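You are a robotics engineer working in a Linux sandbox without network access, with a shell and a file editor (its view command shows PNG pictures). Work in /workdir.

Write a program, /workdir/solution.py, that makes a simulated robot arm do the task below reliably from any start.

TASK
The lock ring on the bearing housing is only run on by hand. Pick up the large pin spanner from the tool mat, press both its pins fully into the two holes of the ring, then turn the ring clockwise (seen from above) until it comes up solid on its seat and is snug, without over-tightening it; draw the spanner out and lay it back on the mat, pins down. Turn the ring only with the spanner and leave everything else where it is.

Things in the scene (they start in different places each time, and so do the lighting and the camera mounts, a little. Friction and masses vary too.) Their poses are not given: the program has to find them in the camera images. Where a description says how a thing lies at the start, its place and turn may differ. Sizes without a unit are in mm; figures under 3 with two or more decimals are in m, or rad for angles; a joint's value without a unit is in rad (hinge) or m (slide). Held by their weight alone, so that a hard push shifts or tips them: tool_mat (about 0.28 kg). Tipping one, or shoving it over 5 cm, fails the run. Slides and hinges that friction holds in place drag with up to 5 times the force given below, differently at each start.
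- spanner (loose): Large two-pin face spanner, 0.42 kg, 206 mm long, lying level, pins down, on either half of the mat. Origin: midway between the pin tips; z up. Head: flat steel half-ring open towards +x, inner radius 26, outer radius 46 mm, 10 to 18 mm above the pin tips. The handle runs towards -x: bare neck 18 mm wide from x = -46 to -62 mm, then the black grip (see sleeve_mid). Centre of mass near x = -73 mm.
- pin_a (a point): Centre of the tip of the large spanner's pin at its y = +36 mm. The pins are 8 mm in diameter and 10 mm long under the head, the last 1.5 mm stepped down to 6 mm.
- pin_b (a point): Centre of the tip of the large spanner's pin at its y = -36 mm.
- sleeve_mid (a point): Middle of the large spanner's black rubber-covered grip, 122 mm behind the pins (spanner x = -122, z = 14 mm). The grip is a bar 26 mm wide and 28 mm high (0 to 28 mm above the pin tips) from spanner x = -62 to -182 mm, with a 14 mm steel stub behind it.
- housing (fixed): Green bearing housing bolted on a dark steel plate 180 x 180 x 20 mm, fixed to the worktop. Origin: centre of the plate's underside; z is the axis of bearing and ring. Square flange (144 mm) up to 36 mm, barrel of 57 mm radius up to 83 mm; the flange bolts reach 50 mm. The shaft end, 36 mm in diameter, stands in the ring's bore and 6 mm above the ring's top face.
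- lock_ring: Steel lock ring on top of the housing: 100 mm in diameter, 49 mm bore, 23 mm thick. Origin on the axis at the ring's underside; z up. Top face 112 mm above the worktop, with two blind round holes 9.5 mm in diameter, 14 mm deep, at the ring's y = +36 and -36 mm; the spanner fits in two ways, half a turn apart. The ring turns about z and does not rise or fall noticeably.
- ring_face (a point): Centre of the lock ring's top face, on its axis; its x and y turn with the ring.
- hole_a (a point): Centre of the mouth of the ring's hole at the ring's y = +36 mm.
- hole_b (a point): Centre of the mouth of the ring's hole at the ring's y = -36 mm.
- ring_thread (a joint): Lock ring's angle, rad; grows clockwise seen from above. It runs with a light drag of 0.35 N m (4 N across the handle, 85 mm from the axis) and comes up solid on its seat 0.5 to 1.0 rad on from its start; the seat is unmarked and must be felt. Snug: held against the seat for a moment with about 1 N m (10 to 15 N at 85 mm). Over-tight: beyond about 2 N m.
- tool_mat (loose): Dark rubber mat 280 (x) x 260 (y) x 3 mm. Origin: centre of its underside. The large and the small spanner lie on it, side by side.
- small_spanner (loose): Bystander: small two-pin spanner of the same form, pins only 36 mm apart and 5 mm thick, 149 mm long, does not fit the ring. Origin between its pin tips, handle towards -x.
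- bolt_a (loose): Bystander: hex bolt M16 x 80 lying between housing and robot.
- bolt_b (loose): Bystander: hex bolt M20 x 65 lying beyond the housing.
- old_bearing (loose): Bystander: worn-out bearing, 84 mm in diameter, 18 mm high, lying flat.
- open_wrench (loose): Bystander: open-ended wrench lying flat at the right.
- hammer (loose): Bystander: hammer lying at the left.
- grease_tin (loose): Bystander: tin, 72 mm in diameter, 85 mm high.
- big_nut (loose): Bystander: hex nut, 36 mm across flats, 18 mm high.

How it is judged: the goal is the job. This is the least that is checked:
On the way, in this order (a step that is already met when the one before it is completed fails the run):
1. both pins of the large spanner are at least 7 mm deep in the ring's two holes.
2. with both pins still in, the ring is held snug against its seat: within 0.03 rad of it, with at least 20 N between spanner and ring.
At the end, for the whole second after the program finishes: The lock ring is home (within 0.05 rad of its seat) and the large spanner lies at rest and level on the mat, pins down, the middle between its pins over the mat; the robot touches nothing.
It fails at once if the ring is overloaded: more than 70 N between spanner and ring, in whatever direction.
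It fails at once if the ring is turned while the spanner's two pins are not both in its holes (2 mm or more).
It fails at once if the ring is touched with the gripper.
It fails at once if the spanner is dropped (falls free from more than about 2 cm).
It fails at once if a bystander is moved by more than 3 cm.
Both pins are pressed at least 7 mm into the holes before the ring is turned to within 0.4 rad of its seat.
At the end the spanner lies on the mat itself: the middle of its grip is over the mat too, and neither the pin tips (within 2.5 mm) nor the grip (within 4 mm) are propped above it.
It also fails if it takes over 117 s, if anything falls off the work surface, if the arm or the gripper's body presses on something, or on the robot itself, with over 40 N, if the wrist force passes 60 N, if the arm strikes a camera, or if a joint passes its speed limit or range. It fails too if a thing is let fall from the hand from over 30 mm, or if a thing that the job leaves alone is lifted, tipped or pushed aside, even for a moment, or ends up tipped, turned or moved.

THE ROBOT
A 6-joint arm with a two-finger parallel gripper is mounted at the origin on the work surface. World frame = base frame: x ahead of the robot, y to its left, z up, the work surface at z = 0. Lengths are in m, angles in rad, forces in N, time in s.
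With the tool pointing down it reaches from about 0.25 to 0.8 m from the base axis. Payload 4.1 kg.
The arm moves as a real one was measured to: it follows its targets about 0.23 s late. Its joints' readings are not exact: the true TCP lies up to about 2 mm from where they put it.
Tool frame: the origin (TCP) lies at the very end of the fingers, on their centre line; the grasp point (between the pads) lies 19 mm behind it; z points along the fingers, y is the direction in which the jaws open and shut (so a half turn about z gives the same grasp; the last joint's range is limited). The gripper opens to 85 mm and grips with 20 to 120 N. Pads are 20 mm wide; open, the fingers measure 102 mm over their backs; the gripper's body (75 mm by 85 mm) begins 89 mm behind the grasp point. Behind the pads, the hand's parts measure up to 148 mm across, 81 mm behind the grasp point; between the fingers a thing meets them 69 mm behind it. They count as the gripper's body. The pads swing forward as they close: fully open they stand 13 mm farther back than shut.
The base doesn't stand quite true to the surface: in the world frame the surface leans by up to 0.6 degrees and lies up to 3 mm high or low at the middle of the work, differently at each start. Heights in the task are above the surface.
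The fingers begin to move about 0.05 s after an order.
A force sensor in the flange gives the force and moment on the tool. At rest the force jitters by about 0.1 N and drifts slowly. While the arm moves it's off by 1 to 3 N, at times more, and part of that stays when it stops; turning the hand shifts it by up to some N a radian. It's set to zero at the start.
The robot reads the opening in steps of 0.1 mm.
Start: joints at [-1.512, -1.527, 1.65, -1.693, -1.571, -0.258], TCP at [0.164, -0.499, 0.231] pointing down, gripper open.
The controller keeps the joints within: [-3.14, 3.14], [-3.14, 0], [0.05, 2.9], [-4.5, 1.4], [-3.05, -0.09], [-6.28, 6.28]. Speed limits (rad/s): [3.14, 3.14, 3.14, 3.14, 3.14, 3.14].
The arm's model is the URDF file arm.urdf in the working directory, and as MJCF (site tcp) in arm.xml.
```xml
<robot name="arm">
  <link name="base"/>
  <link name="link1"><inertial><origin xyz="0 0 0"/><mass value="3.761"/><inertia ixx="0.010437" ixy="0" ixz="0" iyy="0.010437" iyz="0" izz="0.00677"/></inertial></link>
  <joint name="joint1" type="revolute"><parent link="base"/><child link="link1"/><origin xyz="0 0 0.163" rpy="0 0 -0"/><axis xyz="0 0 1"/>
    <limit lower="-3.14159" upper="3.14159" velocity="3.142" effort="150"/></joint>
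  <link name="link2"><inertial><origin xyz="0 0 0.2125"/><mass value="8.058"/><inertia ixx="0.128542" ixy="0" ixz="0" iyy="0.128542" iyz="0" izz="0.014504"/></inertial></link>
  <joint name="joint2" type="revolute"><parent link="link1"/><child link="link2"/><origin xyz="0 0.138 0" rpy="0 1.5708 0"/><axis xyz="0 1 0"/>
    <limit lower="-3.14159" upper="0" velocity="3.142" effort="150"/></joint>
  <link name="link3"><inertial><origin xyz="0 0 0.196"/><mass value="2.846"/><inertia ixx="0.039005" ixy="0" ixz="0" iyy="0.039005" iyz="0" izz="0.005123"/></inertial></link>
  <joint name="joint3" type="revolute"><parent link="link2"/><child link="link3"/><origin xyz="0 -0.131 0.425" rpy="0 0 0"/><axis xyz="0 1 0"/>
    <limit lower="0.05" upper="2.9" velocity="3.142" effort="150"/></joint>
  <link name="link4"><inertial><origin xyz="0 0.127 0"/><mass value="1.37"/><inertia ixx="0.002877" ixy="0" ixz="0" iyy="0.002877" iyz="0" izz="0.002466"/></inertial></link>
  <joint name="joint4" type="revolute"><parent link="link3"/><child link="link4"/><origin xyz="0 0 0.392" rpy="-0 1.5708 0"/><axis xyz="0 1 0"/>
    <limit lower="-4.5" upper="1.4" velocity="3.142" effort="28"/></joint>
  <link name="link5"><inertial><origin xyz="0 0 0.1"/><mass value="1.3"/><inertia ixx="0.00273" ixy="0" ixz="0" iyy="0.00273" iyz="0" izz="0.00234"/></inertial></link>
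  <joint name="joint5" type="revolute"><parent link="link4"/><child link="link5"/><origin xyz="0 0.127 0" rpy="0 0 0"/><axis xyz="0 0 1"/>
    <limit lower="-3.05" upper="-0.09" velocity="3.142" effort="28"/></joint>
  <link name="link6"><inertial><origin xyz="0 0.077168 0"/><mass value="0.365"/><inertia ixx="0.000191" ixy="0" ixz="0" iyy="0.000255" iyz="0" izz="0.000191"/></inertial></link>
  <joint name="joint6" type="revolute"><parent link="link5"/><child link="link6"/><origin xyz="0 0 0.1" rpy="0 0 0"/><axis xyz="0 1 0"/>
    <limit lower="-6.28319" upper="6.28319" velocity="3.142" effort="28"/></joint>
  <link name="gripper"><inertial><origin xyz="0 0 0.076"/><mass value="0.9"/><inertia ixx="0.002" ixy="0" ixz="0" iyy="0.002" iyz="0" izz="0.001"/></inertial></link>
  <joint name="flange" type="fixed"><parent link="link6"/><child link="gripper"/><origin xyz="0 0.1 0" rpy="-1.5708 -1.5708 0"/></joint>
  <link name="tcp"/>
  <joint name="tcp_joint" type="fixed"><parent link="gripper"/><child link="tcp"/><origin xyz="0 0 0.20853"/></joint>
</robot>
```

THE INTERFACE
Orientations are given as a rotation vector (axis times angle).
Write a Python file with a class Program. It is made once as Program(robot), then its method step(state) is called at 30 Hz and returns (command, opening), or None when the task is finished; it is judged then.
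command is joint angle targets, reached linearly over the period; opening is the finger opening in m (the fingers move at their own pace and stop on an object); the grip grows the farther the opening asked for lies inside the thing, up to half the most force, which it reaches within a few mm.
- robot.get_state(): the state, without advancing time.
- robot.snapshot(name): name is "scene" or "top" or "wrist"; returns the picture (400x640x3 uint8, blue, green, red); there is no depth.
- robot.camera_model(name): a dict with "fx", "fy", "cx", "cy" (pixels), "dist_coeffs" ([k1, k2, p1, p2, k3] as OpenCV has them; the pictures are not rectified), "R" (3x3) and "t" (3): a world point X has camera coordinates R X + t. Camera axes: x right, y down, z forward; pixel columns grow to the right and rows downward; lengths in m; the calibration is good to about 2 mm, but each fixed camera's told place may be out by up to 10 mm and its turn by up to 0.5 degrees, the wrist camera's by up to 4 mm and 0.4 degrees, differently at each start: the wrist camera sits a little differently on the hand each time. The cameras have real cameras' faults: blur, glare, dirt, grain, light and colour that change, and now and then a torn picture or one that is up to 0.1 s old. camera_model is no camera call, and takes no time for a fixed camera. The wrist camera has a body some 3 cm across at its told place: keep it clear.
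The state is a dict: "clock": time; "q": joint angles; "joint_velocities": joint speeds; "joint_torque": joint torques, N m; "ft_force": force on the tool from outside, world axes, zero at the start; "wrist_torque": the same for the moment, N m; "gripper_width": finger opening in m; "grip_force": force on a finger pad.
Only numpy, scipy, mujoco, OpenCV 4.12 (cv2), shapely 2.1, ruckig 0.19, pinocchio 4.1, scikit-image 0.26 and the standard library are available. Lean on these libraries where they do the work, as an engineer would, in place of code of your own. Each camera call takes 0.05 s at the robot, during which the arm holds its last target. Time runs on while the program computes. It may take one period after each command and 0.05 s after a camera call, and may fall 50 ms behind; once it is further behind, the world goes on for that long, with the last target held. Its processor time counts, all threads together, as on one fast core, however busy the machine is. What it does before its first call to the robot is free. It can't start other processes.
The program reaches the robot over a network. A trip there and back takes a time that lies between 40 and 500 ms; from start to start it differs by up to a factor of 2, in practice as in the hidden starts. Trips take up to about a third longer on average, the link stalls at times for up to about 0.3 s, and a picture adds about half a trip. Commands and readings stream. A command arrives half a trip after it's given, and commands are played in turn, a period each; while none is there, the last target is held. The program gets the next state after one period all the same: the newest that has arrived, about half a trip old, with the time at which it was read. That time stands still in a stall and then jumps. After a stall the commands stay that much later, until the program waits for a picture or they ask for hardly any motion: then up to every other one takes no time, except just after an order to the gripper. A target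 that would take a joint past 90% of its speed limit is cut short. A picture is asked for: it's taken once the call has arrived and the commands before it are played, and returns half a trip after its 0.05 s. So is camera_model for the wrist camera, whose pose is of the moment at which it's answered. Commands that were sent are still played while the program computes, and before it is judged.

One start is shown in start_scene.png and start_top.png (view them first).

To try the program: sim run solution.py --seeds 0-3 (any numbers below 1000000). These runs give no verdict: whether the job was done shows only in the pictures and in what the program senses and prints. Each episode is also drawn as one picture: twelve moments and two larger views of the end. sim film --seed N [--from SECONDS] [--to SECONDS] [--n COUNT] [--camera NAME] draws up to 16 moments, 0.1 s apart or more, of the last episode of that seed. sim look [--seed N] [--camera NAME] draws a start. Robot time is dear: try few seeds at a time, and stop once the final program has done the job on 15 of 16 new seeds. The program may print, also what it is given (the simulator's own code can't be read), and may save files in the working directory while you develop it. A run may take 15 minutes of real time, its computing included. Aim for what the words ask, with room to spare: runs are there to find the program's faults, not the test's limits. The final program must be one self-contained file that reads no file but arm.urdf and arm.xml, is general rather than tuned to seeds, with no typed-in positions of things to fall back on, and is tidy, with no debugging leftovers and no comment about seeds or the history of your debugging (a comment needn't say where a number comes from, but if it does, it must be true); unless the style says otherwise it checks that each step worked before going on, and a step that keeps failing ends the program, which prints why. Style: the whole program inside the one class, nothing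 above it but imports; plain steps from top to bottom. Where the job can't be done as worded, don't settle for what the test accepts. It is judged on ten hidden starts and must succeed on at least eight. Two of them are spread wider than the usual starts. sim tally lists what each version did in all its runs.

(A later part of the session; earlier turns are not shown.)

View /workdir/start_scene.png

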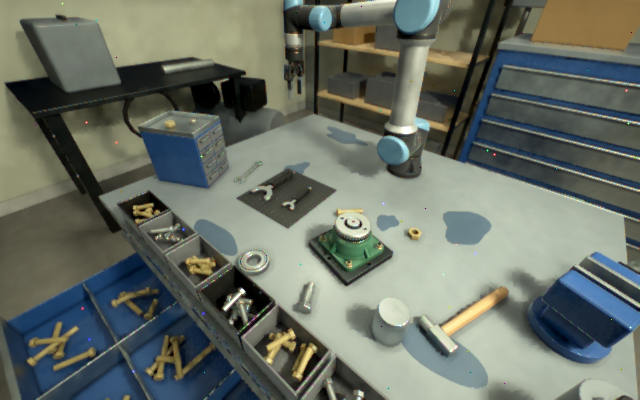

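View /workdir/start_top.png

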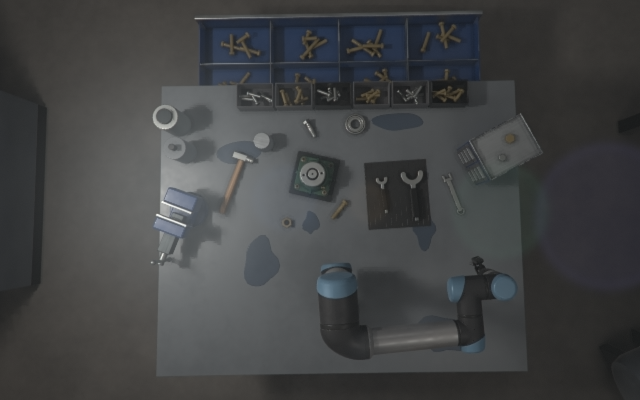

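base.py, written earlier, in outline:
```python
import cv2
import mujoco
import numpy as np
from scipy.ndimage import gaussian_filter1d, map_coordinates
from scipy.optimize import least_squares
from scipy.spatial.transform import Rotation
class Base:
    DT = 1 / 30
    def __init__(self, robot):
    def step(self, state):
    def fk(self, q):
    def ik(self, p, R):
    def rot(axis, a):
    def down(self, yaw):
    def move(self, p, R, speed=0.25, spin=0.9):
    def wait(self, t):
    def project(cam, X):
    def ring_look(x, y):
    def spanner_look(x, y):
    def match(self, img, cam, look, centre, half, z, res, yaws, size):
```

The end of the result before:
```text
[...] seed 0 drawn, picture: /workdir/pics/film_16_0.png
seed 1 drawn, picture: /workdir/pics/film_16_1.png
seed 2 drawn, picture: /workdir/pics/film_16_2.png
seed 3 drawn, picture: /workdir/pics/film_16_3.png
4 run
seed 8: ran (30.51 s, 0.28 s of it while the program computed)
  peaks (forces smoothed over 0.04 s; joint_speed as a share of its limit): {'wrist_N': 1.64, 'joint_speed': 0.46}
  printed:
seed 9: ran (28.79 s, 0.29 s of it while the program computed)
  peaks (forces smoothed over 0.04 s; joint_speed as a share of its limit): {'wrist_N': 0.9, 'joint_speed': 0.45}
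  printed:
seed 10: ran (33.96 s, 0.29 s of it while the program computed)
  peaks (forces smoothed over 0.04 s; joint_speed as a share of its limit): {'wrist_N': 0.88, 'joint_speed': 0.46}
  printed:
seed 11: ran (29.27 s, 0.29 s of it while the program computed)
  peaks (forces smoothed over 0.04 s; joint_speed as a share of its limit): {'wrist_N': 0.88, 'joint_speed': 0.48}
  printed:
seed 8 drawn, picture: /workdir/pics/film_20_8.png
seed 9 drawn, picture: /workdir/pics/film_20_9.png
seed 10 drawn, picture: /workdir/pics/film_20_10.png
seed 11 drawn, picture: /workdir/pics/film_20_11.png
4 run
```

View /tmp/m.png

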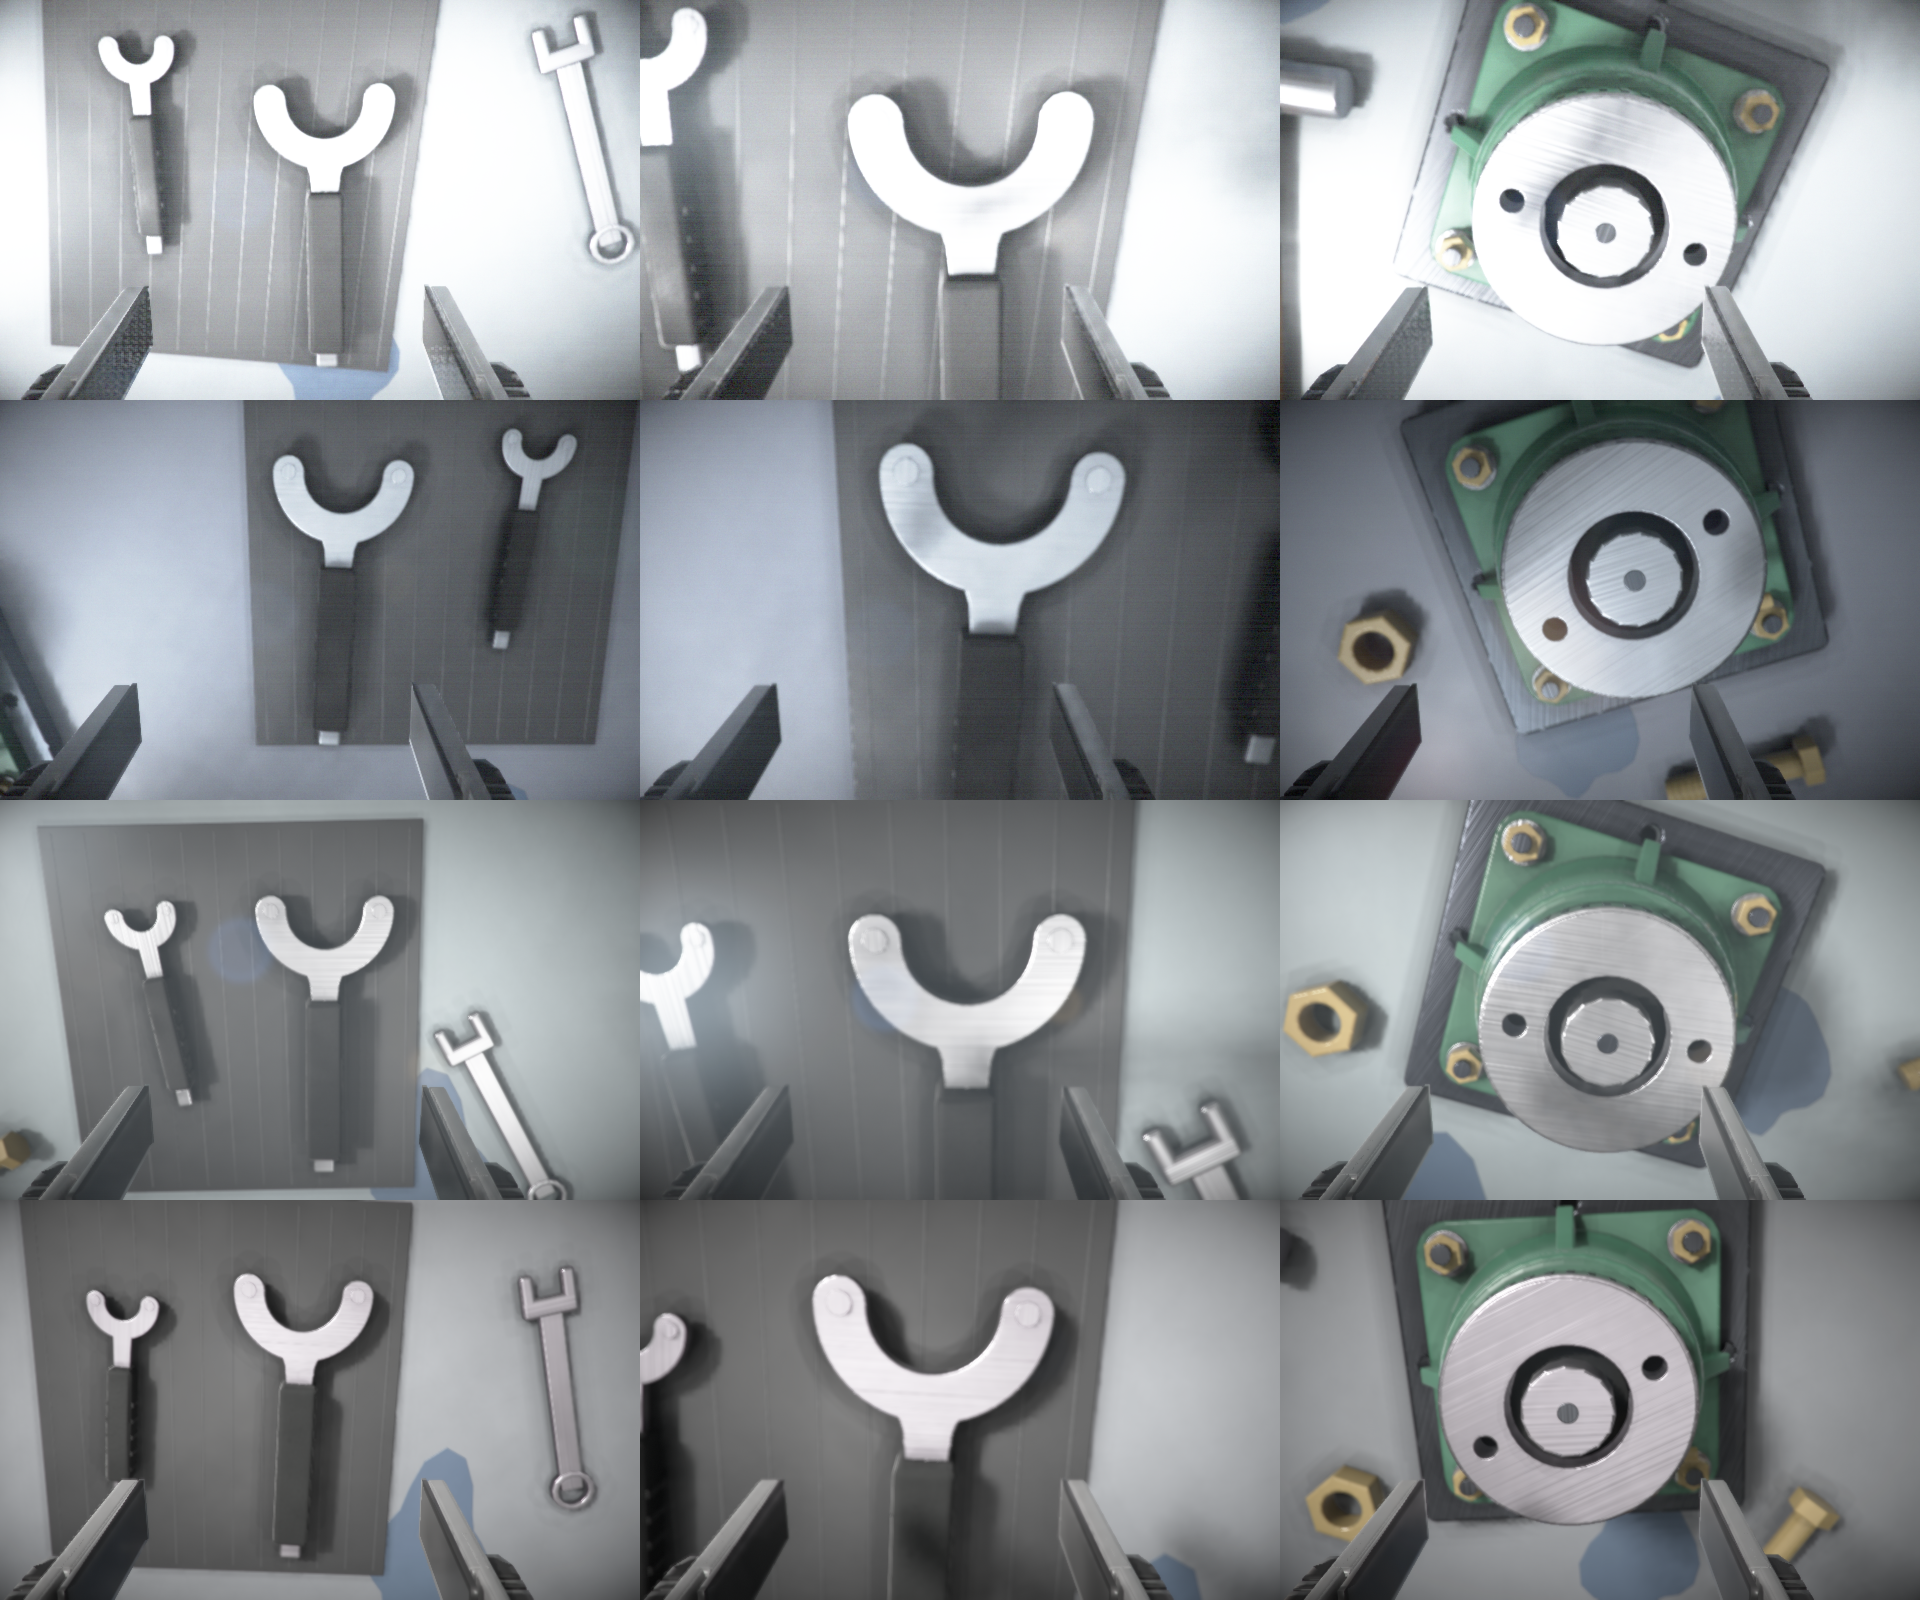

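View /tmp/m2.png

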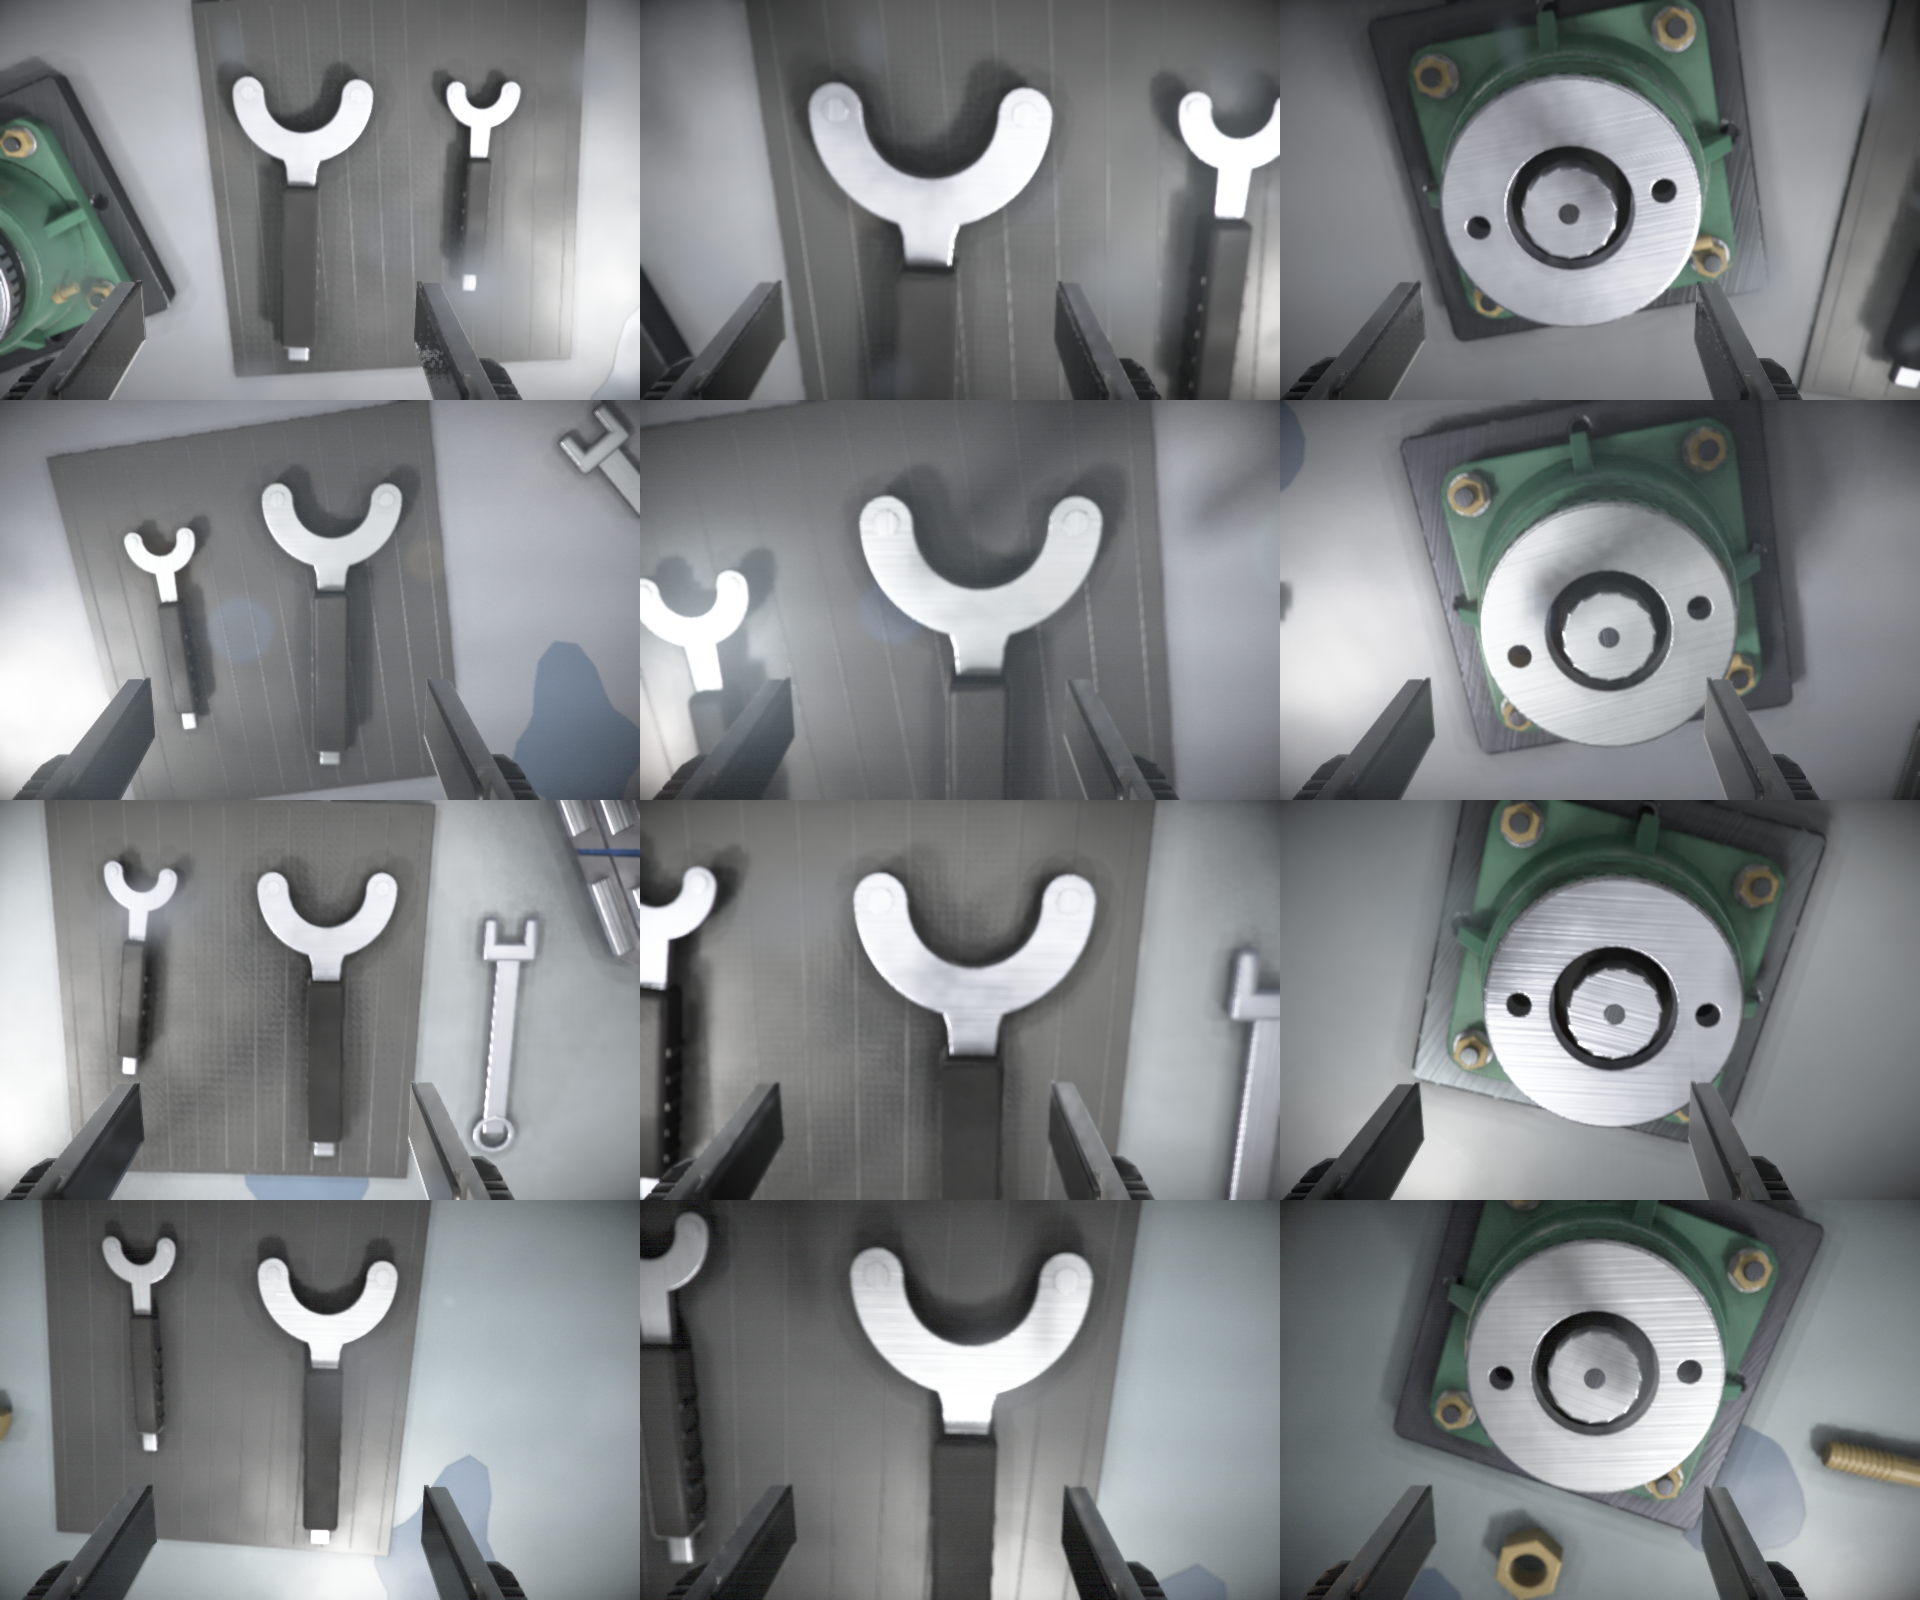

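```bash
cd /workdir; cat > /tmp/c.py <<'E'
import sys;sys.path.insert(0,'/workdir')
from base import *
import pickle,time
np.set_printoptions(precision=2,suppress=True,linewidth=200)
b=Base(None)
def outline(arcs):
    P=[];N=[]
    for cy,r,a0,a1,sg,n in arcs:
        a=np.radians(np.linspace(a0,a1,n)); d=np.c_[np.cos(a),np.sin(a),0*a]
        P.append([0,cy,0]+r*d);N.append(sg*d)
    return np.vstack(P),np.vstack(N)
RING=outline([(0,.05,0,356,1,90),(0,.0245,0,352,-1,45),(.036,.00475,0,345,-1,24),(-.036,.00475,0,345,-1,24)])
SP=outline([(0,.046,90,160,1,35),(0,.046,200,270,1,35),(0,.026,90,270,-1,45),(.036,.01,-90,90,1,22),(-.036,.01,-90,90,1,22)])
def fit(g,cam,model,pose,dbg=None):
    P,N=model
    x=np.r_[pose,0]
    def px(x,off=0): return b.project(cam,(P+(x[4]+off)*N)@b.rot('z',x[3]).T+x[:3])
    for reach in (8,4,3):
        uv=px(x); n=px(x,1e-4)-uv; n/=np.linalg.norm(n,axis=1)[:,None]
        s=np.arange(-reach-3,reach+3.01,.25)
        pts=uv[:,None]+s[None,:,None]*n[:,None]
        prof=map_coordinates(g,[pts[...,1],pts[...,0]],order=1,cval=np.nan)
        fall=np.nan_to_num(-gaussian_filter1d(prof,3,axis=1,order=1)[:,12:-12]);s=s[12:-12]
        k=fall.argmax(1); st=fall.max(1)
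        ok=(st>0.25*np.percentile(st,75))&(k>0)&(k<len(s)-1)
        e=uv+s[k,None]*n
        f=lambda x:((px(x)-e)*n).sum(1)
        x=least_squares(lambda x:f(x)[ok],x,loss='cauchy',f_scale=0.5,x_scale=[1e-3,1e-3,3e-3,.02,1e-3]).x
    r=f(x)
    return x,(ok&(abs(r)<1)).mean(),r,e,ok
if __name__=='__main__':
  ims=[];RS=[];RR=[];ALL={}
  for k in [478527,206577,590090,470961,795611,309117,609543,300530]:
    ring,sp,L=pickle.load(open(f'd/p1_{k}.pkl','rb'))
    print(k);ALL[k]=[]
    for i,l in enumerate(L):
        o=[]
        for key in ('im','im2'):
            g=l[key].astype(np.float32).mean(2);t=time.time()
            if i<3: p,sc=b.match(g,l['cam'],b.spanner_look,sp,(.04,.04),.021,.002,sp[3]+np.arange(-.2,.21,.04),.07)[0]
            else: p,sc=b.match(g,l['cam'],b.ring_look,ring,(.04,.04),.112,.002,np.arange(-1.57,1.57,.08),.056)[0]
            x,q,r,e,ok=fit(g,l['cam'],SP if i<3 else RING,p)
            o.append(x)
        ALL[k].append((np.mean(o,0),l['cam'],l['st2']['q']))
        print(i,round(sc,2),x*1000,round(q,2),(o[0]-o[1])*1000,round(time.time()-t,2))
        if i==1:RS.append(r)
        if i==8:RR.append(r)
        if i in(1,8) and len(ims)<6:
            im=cv2.resize(l['im2'],None,fx=3,fy=3,interpolation=cv2.INTER_CUBIC)
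            for a,o_,r_ in zip(e,ok,r): cv2.circle(im,tuple(np.round(a*3+1).astype(int)),2,(0,255,0) if o_ and abs(r_)<1 else (0,0,255),-1)
            c=(e.mean(0)*3).astype(int); ims.append(cv2.getRectSubPix(im,(860,860 if i==8 else 600),tuple(map(float,c))))
  print(np.median(RS,0));print(np.median(RR,0))
  pickle.dump(ALL,open('/tmp/all.pkl','wb'))
  cv2.imwrite('/tmp/m.png',np.hstack([np.vstack(ims[2:4]),np.vstack(ims[4:6])]))
E
python /tmp/c.py
```

View /tmp/m.png

```text
478527
0 0.85 [ 520.83 -320.1    22.49  113.22    0.58] 1.0 [ 0.15  0.11 -0.09  1.55  0.  ] 0.04
1 0.8 [ 521.43 -320.02   22.78  112.21    0.42] 1.0 [-0.    0.   -0.27  0.34 -0.01] 0.04
2 0.84 [ 520.89 -320.15   22.46  113.53    0.6 ] 1.0 [-0.04  0.09  0.44  0.32 -0.04] 0.04
3 0.75 [ 549.3   205.18  113.89 -300.21    0.15] 0.72 [ 0.1   0.05  0.39 -0.34  0.01] 0.1
4 0.69 [ 547.41  206.58  110.65 -304.74   -0.27] 0.63 [-0.01  0.03 -0.07  1.92  0.  ] 0.1
5 0.62 [ 549.95  205.32  116.06 -299.12    0.33] 0.69 [ 0.01  0.02  0.16 -0.38 -0.03] 0.1
6 0.7 [ 550.62  201.03  111.84 -295.94    0.22] 0.64 [ 0.02  0.1   0.28  0.31 -0.03] 0.1
7 0.67 [ 550.96  208.86  111.71 -308.8    -0.3 ] 0.67 [ 0.   -0.01 -0.06  1.82 -0.  ] 0.11
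8 0.69 [ 549.31  204.77  115.11 -299.76    0.  ] 0.64 [0.04 0.02 0.09 2.69 0.02] 0.1
206577
0 0.94 [ 661.05 -216.05   20.04  -44.55    0.1 ] 1.0 [ 0.11  0.07 -0.08  0.19  0.01] 0.04
1 0.91 [ 661.21 -215.32   20.09  -43.75    0.11] 1.0 [-0.02 -0.01 -0.32  0.5  -0.  ] 0.04
2 0.94 [ 661.   -216.05   19.64  -43.6     0.11] 1.0 [-0.08  0.07  0.35  0.9  -0.  ] 0.04
3 0.84 [475.1   97.98 107.19 597.05  -0.33] 0.86 [-0.08  0.29  0.08  0.96  0.  ] 0.1
4 0.76 [474.04  99.07 108.07 608.29  -0.5 ] 0.78 [ 0.   -0.02 -0.    1.52  0.  ] 0.11
5 0.72 [475.59  95.6  105.81 604.47  -0.49] 0.72 [ 1.55  2.98  6.18 -4.26  0.65] 0.11
6 0.77 [474.1   93.31 111.13 601.84  -0.07] 0.66 [0.02 0.05 0.09 1.14 0.01] 0.11
7 0.73 [480.44  99.3  108.31 600.01  -0.43] 0.75 [-0.01  0.01 -0.   -0.48 -0.01] 0.1
8 0.76 [475.31  97.93 108.58 597.88  -0.47] 0.74 [-0.01 -0.03 -0.09  1.24 -0.01] 0.1
590090
0 0.94 [ 548.07 -286.51   17.5  -101.09    0.13] 1.0 [ 0.08  0.07 -0.01  0.7  -0.  ] 0.04
1 0.91 [ 548.18 -284.92   17.72 -100.93    0.16] 0.88 [-0.02 -0.03 -0.43  0.41 -0.  ] 0.05
2 0.94 [ 548.07 -286.41   17.68 -100.11    0.14] 1.0 [-0.12  0.11  0.4  -0.14  0.03] 0.04
3 0.72 [ 408.38  215.42  110.57 -147.44    0.08] 0.74 [-0.16  0.28 -0.85  3.96 -0.08] 0.11
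4 0.59 [ 407.42  215.81  110.7  -148.45    0.08] 0.61 [ 0.    0.03 -0.04  0.9  -0.  ] 0.1
5 0.68 [ 407.15  213.52  107.26 -131.62   -0.56] 0.69 [ 0.01  0.02  0.14 -0.07 -0.01] 0.12
6 0.77 [ 409.74  211.84  111.08 -148.68   -0.05] 0.69 [ 0.   -0.01  0.15  1.75  0.  ] 0.11
7 0.67 [ 410.12  219.9   108.44 -153.32   -0.32] 0.65 [-0.07  0.11 -0.17  1.79 -0.02] 0.12
8 0.61 [ 408.14  215.64  111.73 -148.92    0.05] 0.68 [-0.    0.02  0.01  0.91  0.  ] 0.1
470961
0 0.94 [ 527.89 -234.05   18.51   36.64    0.06] 1.0 [ 0.06  0.08 -0.17  1.06  0.  ] 0.04
1 0.91 [ 528.46 -233.58   19.1    38.14    0.01] 0.92 [-0.03  0.01 -0.31  0.03  0.01] 0.05
2 0.94 [ 527.99 -234.05   18.75   36.83    0.04] 0.99 [-0.1   0.07  0.05 -0.19  0.  ] 0.04
3 0.83 [483.89 158.71 107.57 445.94  -0.31] 0.68 [-0.05  0.27 -0.14  0.01  0.02] 0.11
4 0.65 [483.02 157.98 110.12 453.12   0.22] 0.67 [ 0.02 -0.01  0.03 -0.24  0.  ] 0.1
5 0.69 [484.76 159.61 109.29 448.93  -0.54] 0.65 [ 0.02  0.01  0.11  0.63 -0.01] 0.11
6 0.83 [483.33 156.75 108.62 449.42  -0.41] 0.67 [-0.01  0.01 -0.02  1.38 -0.02] 0.11
7 0.74 [485.75 159.91 107.18 441.16  -0.16] 0.65 [ 0.01  0.01  0.08 -1.26 -0.  ] 0.12
8 0.81 [483.7  158.56 110.39 448.89   0.  ] 0.68 [ 0.32  0.08 -1.82 -0.05 -0.5 ] 0.11
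795611
0 0.93 [ 625.55 -129.62   20.36 -225.58    0.3 ] 1.0 [ 0.38  0.37  0.04  0.35 -0.02] 0.04
1 0.91 [ 625.67 -128.12   20.95 -226.84    0.21] 0.99 [-0.01 -0.01 -0.39  0.2  -0.  ] 0.05
2 0.94 [ 625.54 -129.5    20.41 -224.5     0.27] 1.0 [-0.12  0.06  0.33 -0.33  0.01] 0.04
3 0.85 [562.58 100.96 107.11 201.92  -0.07] 0.79 [-0.03  1.27  0.46  2.55 -0.01] 0.1
4 0.75 [562.39 100.54 110.19 200.5   -0.55] 0.66 [-0.51  0.94 -1.89  8.47  0.4 ] 0.12
5 0.78 [562.49  99.96 106.52 222.25  -0.47] 0.8 [0.04 0.01 0.19 1.47 0.01] 0.1
6 0.85 [561.97  97.59 107.41 206.63  -0.46] 0.73 [-0.01 -0.03 -0.18  1.95 -0.  ] 0.1
7 0.85 [566.36 102.75 111.16 203.61   0.05] 0.74 [-0.    0.01  0.04 -0.78  0.01] 0.1
8 0.81 [562.72 101.37 108.58 203.21  -0.2 ] 0.66 [-0.02  0.04 -0.01  4.13 -0.01] 0.1
309117
0 0.94 [ 574.08 -226.57   21.7  -300.72    0.07] 1.0 [ 0.11  0.11  0.04 -0.03  0.01] 0.04
1 0.9 [ 573.38 -225.08   21.77 -300.84    0.09] 0.99 [-0.01  0.02 -0.3   0.31 -0.01] 0.04
2 0.94 [ 573.97 -226.44   21.89 -301.27    0.07] 1.0 [-0.08  0.07  0.29 -0.09 -0.  ] 0.04
3 0.82 [597.33 163.18 105.52 276.76  -0.23] 0.74 [-0.27  0.04 -0.62 -3.65 -0.1 ] 0.11
4 0.77 [595.57 165.02 103.49 282.84  -0.56] 0.84 [-0.01  0.03 -0.06 -0.58  0.01] 0.1
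5 0.7 [599.07 164.25 112.2  275.86   0.19] 0.67 [-0.01 -0.02  0.09 -1.12  0.01] 0.1
6 0.79 [598.67 162.59 107.59 286.37  -0.1 ] 0.68 [-0.01 -0.   -0.04  2.88  0.  ] 0.1
7 0.76 [596.83 165.25 105.   274.55  -0.56] 0.84 [-0.01  0.02 -0.02 -2.16 -0.  ] 0.1
8 0.76 [597.13 163.44 107.   281.08  -0.29] 0.6 [ 0.04 -0.03  0.12 -0.95 -0.01] 0.13
609543
0 0.94 [ 551.48 -361.48   18.52   -8.16    0.19] 1.0 [ 0.11  0.05 -0.04  0.83  0.01] 0.04
1 0.9 [ 551.71 -361.03   18.7    -8.87    0.17] 1.0 [-0.   -0.   -0.42  0.02 -0.  ] 0.04
2 0.94 [ 551.46 -361.48   18.36   -8.89    0.21] 1.0 [-0.05  0.09  0.41  0.52 -0.  ] 0.04
3 0.81 [590.   153.66 105.93 -60.78  -0.28] 0.74 [ 0.03  0.95 -0.33  0.2  -0.04] 0.11
4 0.75 [588.93 155.73 107.22 -49.48  -0.47] 0.79 [ 0.02  0.    0.01 -0.29  0.  ] 0.1
5 0.75 [591.79 152.64 110.51 -56.3    0.15] 0.67 [ 0.02  0.01  0.16 -0.61  0.02] 0.1
6 0.76 [588.54 147.08 106.14 -62.53  -0.52] 0.67 [0.78 1.25 4.6  4.83 0.53] 0.1
7 0.74 [595.44 155.34 106.76 -62.66  -0.4 ] 0.75 [-0.02  0.04 -0.03 -1.07 -0.02] 0.1
8 0.73 [589.87 153.3  107.01 -60.    -0.49] 0.71 [-0.01 -0.02 -0.1   0.49 -0.01] 0.1
300530
0 0.94 [ 529.15 -223.82   16.42  173.76    0.16] 1.0 [ 0.05  0.08 -0.23 -0.22  0.01] 0.04
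1 0.91 [ 529.24 -221.82   16.77  173.11    0.1 ] 1.0 [-0.03 -0.01 -0.42  0.09 -0.  ] 0.04
2 0.93 [ 529.1  -223.65   16.21  173.06    0.16] 1.0 [-0.11  0.08  0.19  0.57  0.  ] 0.04
3 0.8 [459.07 207.22 101.98  34.5   -0.16] 0.81 [-0.11  0.06 -0.27  0.85 -0.03] 0.1
4 0.7 [458.9  208.65 104.67  34.58   0.15] 0.69 [-0.01  0.07 -0.16  0.43 -0.01] 0.1
5 0.77 [459.15 205.91 102.65  45.98  -0.47] 0.77 [-0.02  0.    0.1   2.25 -0.01] 0.1
6 0.79 [461.88 203.5  102.45  35.48  -0.42] 0.77 [-0.09  0.08 -0.1   5.15  0.  ] 0.11
7 0.78 [461.32 212.44 105.29  34.78   0.04] 0.71 [-0.34  0.13 -2.67  2.31 -0.06] 0.11
8 0.72 [459.31 208.01 103.99  34.56  -0.23] 0.6 [-0.23 -0.17 -1.01  1.43 -0.03] 0.12
[-0.02  0.13 -0.   -0.    0.12  0.    0.02 -0.1   0.14  0.14  0.11  0.14  0.14  0.14  0.01  0.01  0.01 -0.24  0.01  0.01 -0.11  0.01  0.22  0.1   0.01  0.35  0.11 -0.14  0.23  0.36  0.23  0.24  0.24
  0.37  0.28  0.01  0.03 -0.22 -0.11  0.01  0.01  0.01 -0.1   0.03  0.01 -0.1   0.02 -0.11  0.12 -0.21  0.01 -0.11 -0.11  0.    0.01  0.02  0.02  0.    0.02  0.01  0.02  0.02  0.    0.02 -0.22  0.01
  0.04 -0.09  0.03 -0.23 -0.01  0.01 -0.02 -0.13 -0.03 -0.24  0.23 -0.01  0.    0.22  0.12  0.24  0.24  0.    0.1   0.13  0.25  0.1  -0.   -0.01 -0.01  0.12 -0.03 -0.   -0.13 -0.13 -0.14 -0.01 -0.02
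 -0.   -0.01 -0.01 -0.   -0.    0.22  0.12  0.1   0.1   0.12 -0.15 -0.27 -0.15 -0.27 -0.29 -0.05 -0.01  0.22 -0.01  0.14 -0.11  0.14  0.01 -0.1  -0.24 -0.58 -0.24 -0.21 -0.1   0.02  0.14  0.05  0.14
  0.05  0.14 -0.11  0.11 -0.02 -0.23  0.02  0.02  0.02  0.02  0.02  0.23  0.11  0.25  0.   -0.01 -0.02 -0.26 -0.39 -0.66 -0.17 -0.15 -0.18 -0.15 -0.15 -0.02 -0.05]
[-0.3  -0.17 -1.69 -0.03 -0.62  0.17  0.39 -0.88  0.42 -0.1   0.47 -0.46 -0.49  0.1  -0.11 -0.29  0.22 -0.13  0.1   0.55  0.52 -0.15  0.2   0.02  0.1   0.55  0.46  0.83  0.69  0.81  1.18  1.13  1.14
  1.41  1.11  0.9   0.85  1.21  1.55  0.89  1.51  1.38  1.15  1.25  1.13  1.12  1.    0.76  0.51  0.36  0.49  0.5   0.12  0.22  0.61  0.1   2.84 -0.02  1.35  0.5   0.13  0.11 -0.35 -0.1  -0.04  0.04
  0.01  0.22  0.28  0.27  0.39  0.58  0.5   0.22  0.6   0.44  0.26  0.07  0.13 -0.3   0.04 -0.   -0.01 -0.26 -0.65  1.67 -0.69 -0.39 -2.03  0.25  0.01  0.01 -0.24 -0.19 -0.04  0.21 -0.12 -0.09 -0.18
 -0.04  0.02 -0.17 -0.06  0.04  0.08  0.09  0.1   0.01  0.11  0.   -0.   -0.01 -0.02  0.11  0.1   0.2   0.08  0.21  0.2   0.45  0.51  0.23  0.14 -0.12  0.23  0.19  0.06  0.02 -0.13 -0.24 -0.01 -0.22
 -0.24 -0.23  0.01 -0.83 -0.46 -0.27  0.07  0.29  0.29  0.25  0.23  0.45  0.2  -0.06 -0.37 -0.41 -0.82 -0.82 -1.28 -1.75 -1.85 -1.82 -1.92 -1.77 -1.38 -1.27 -1.24 -0.85 -1.1  -1.23 -1.23 -1.42 -1.42
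 -1.17 -1.18 -0.94 -0.71 -0.64 -0.76 -0.25 -0.18 -0.1   0.37  0.69  0.69  0.52  0.54  0.63  0.3  -0.04 -0.38]
```

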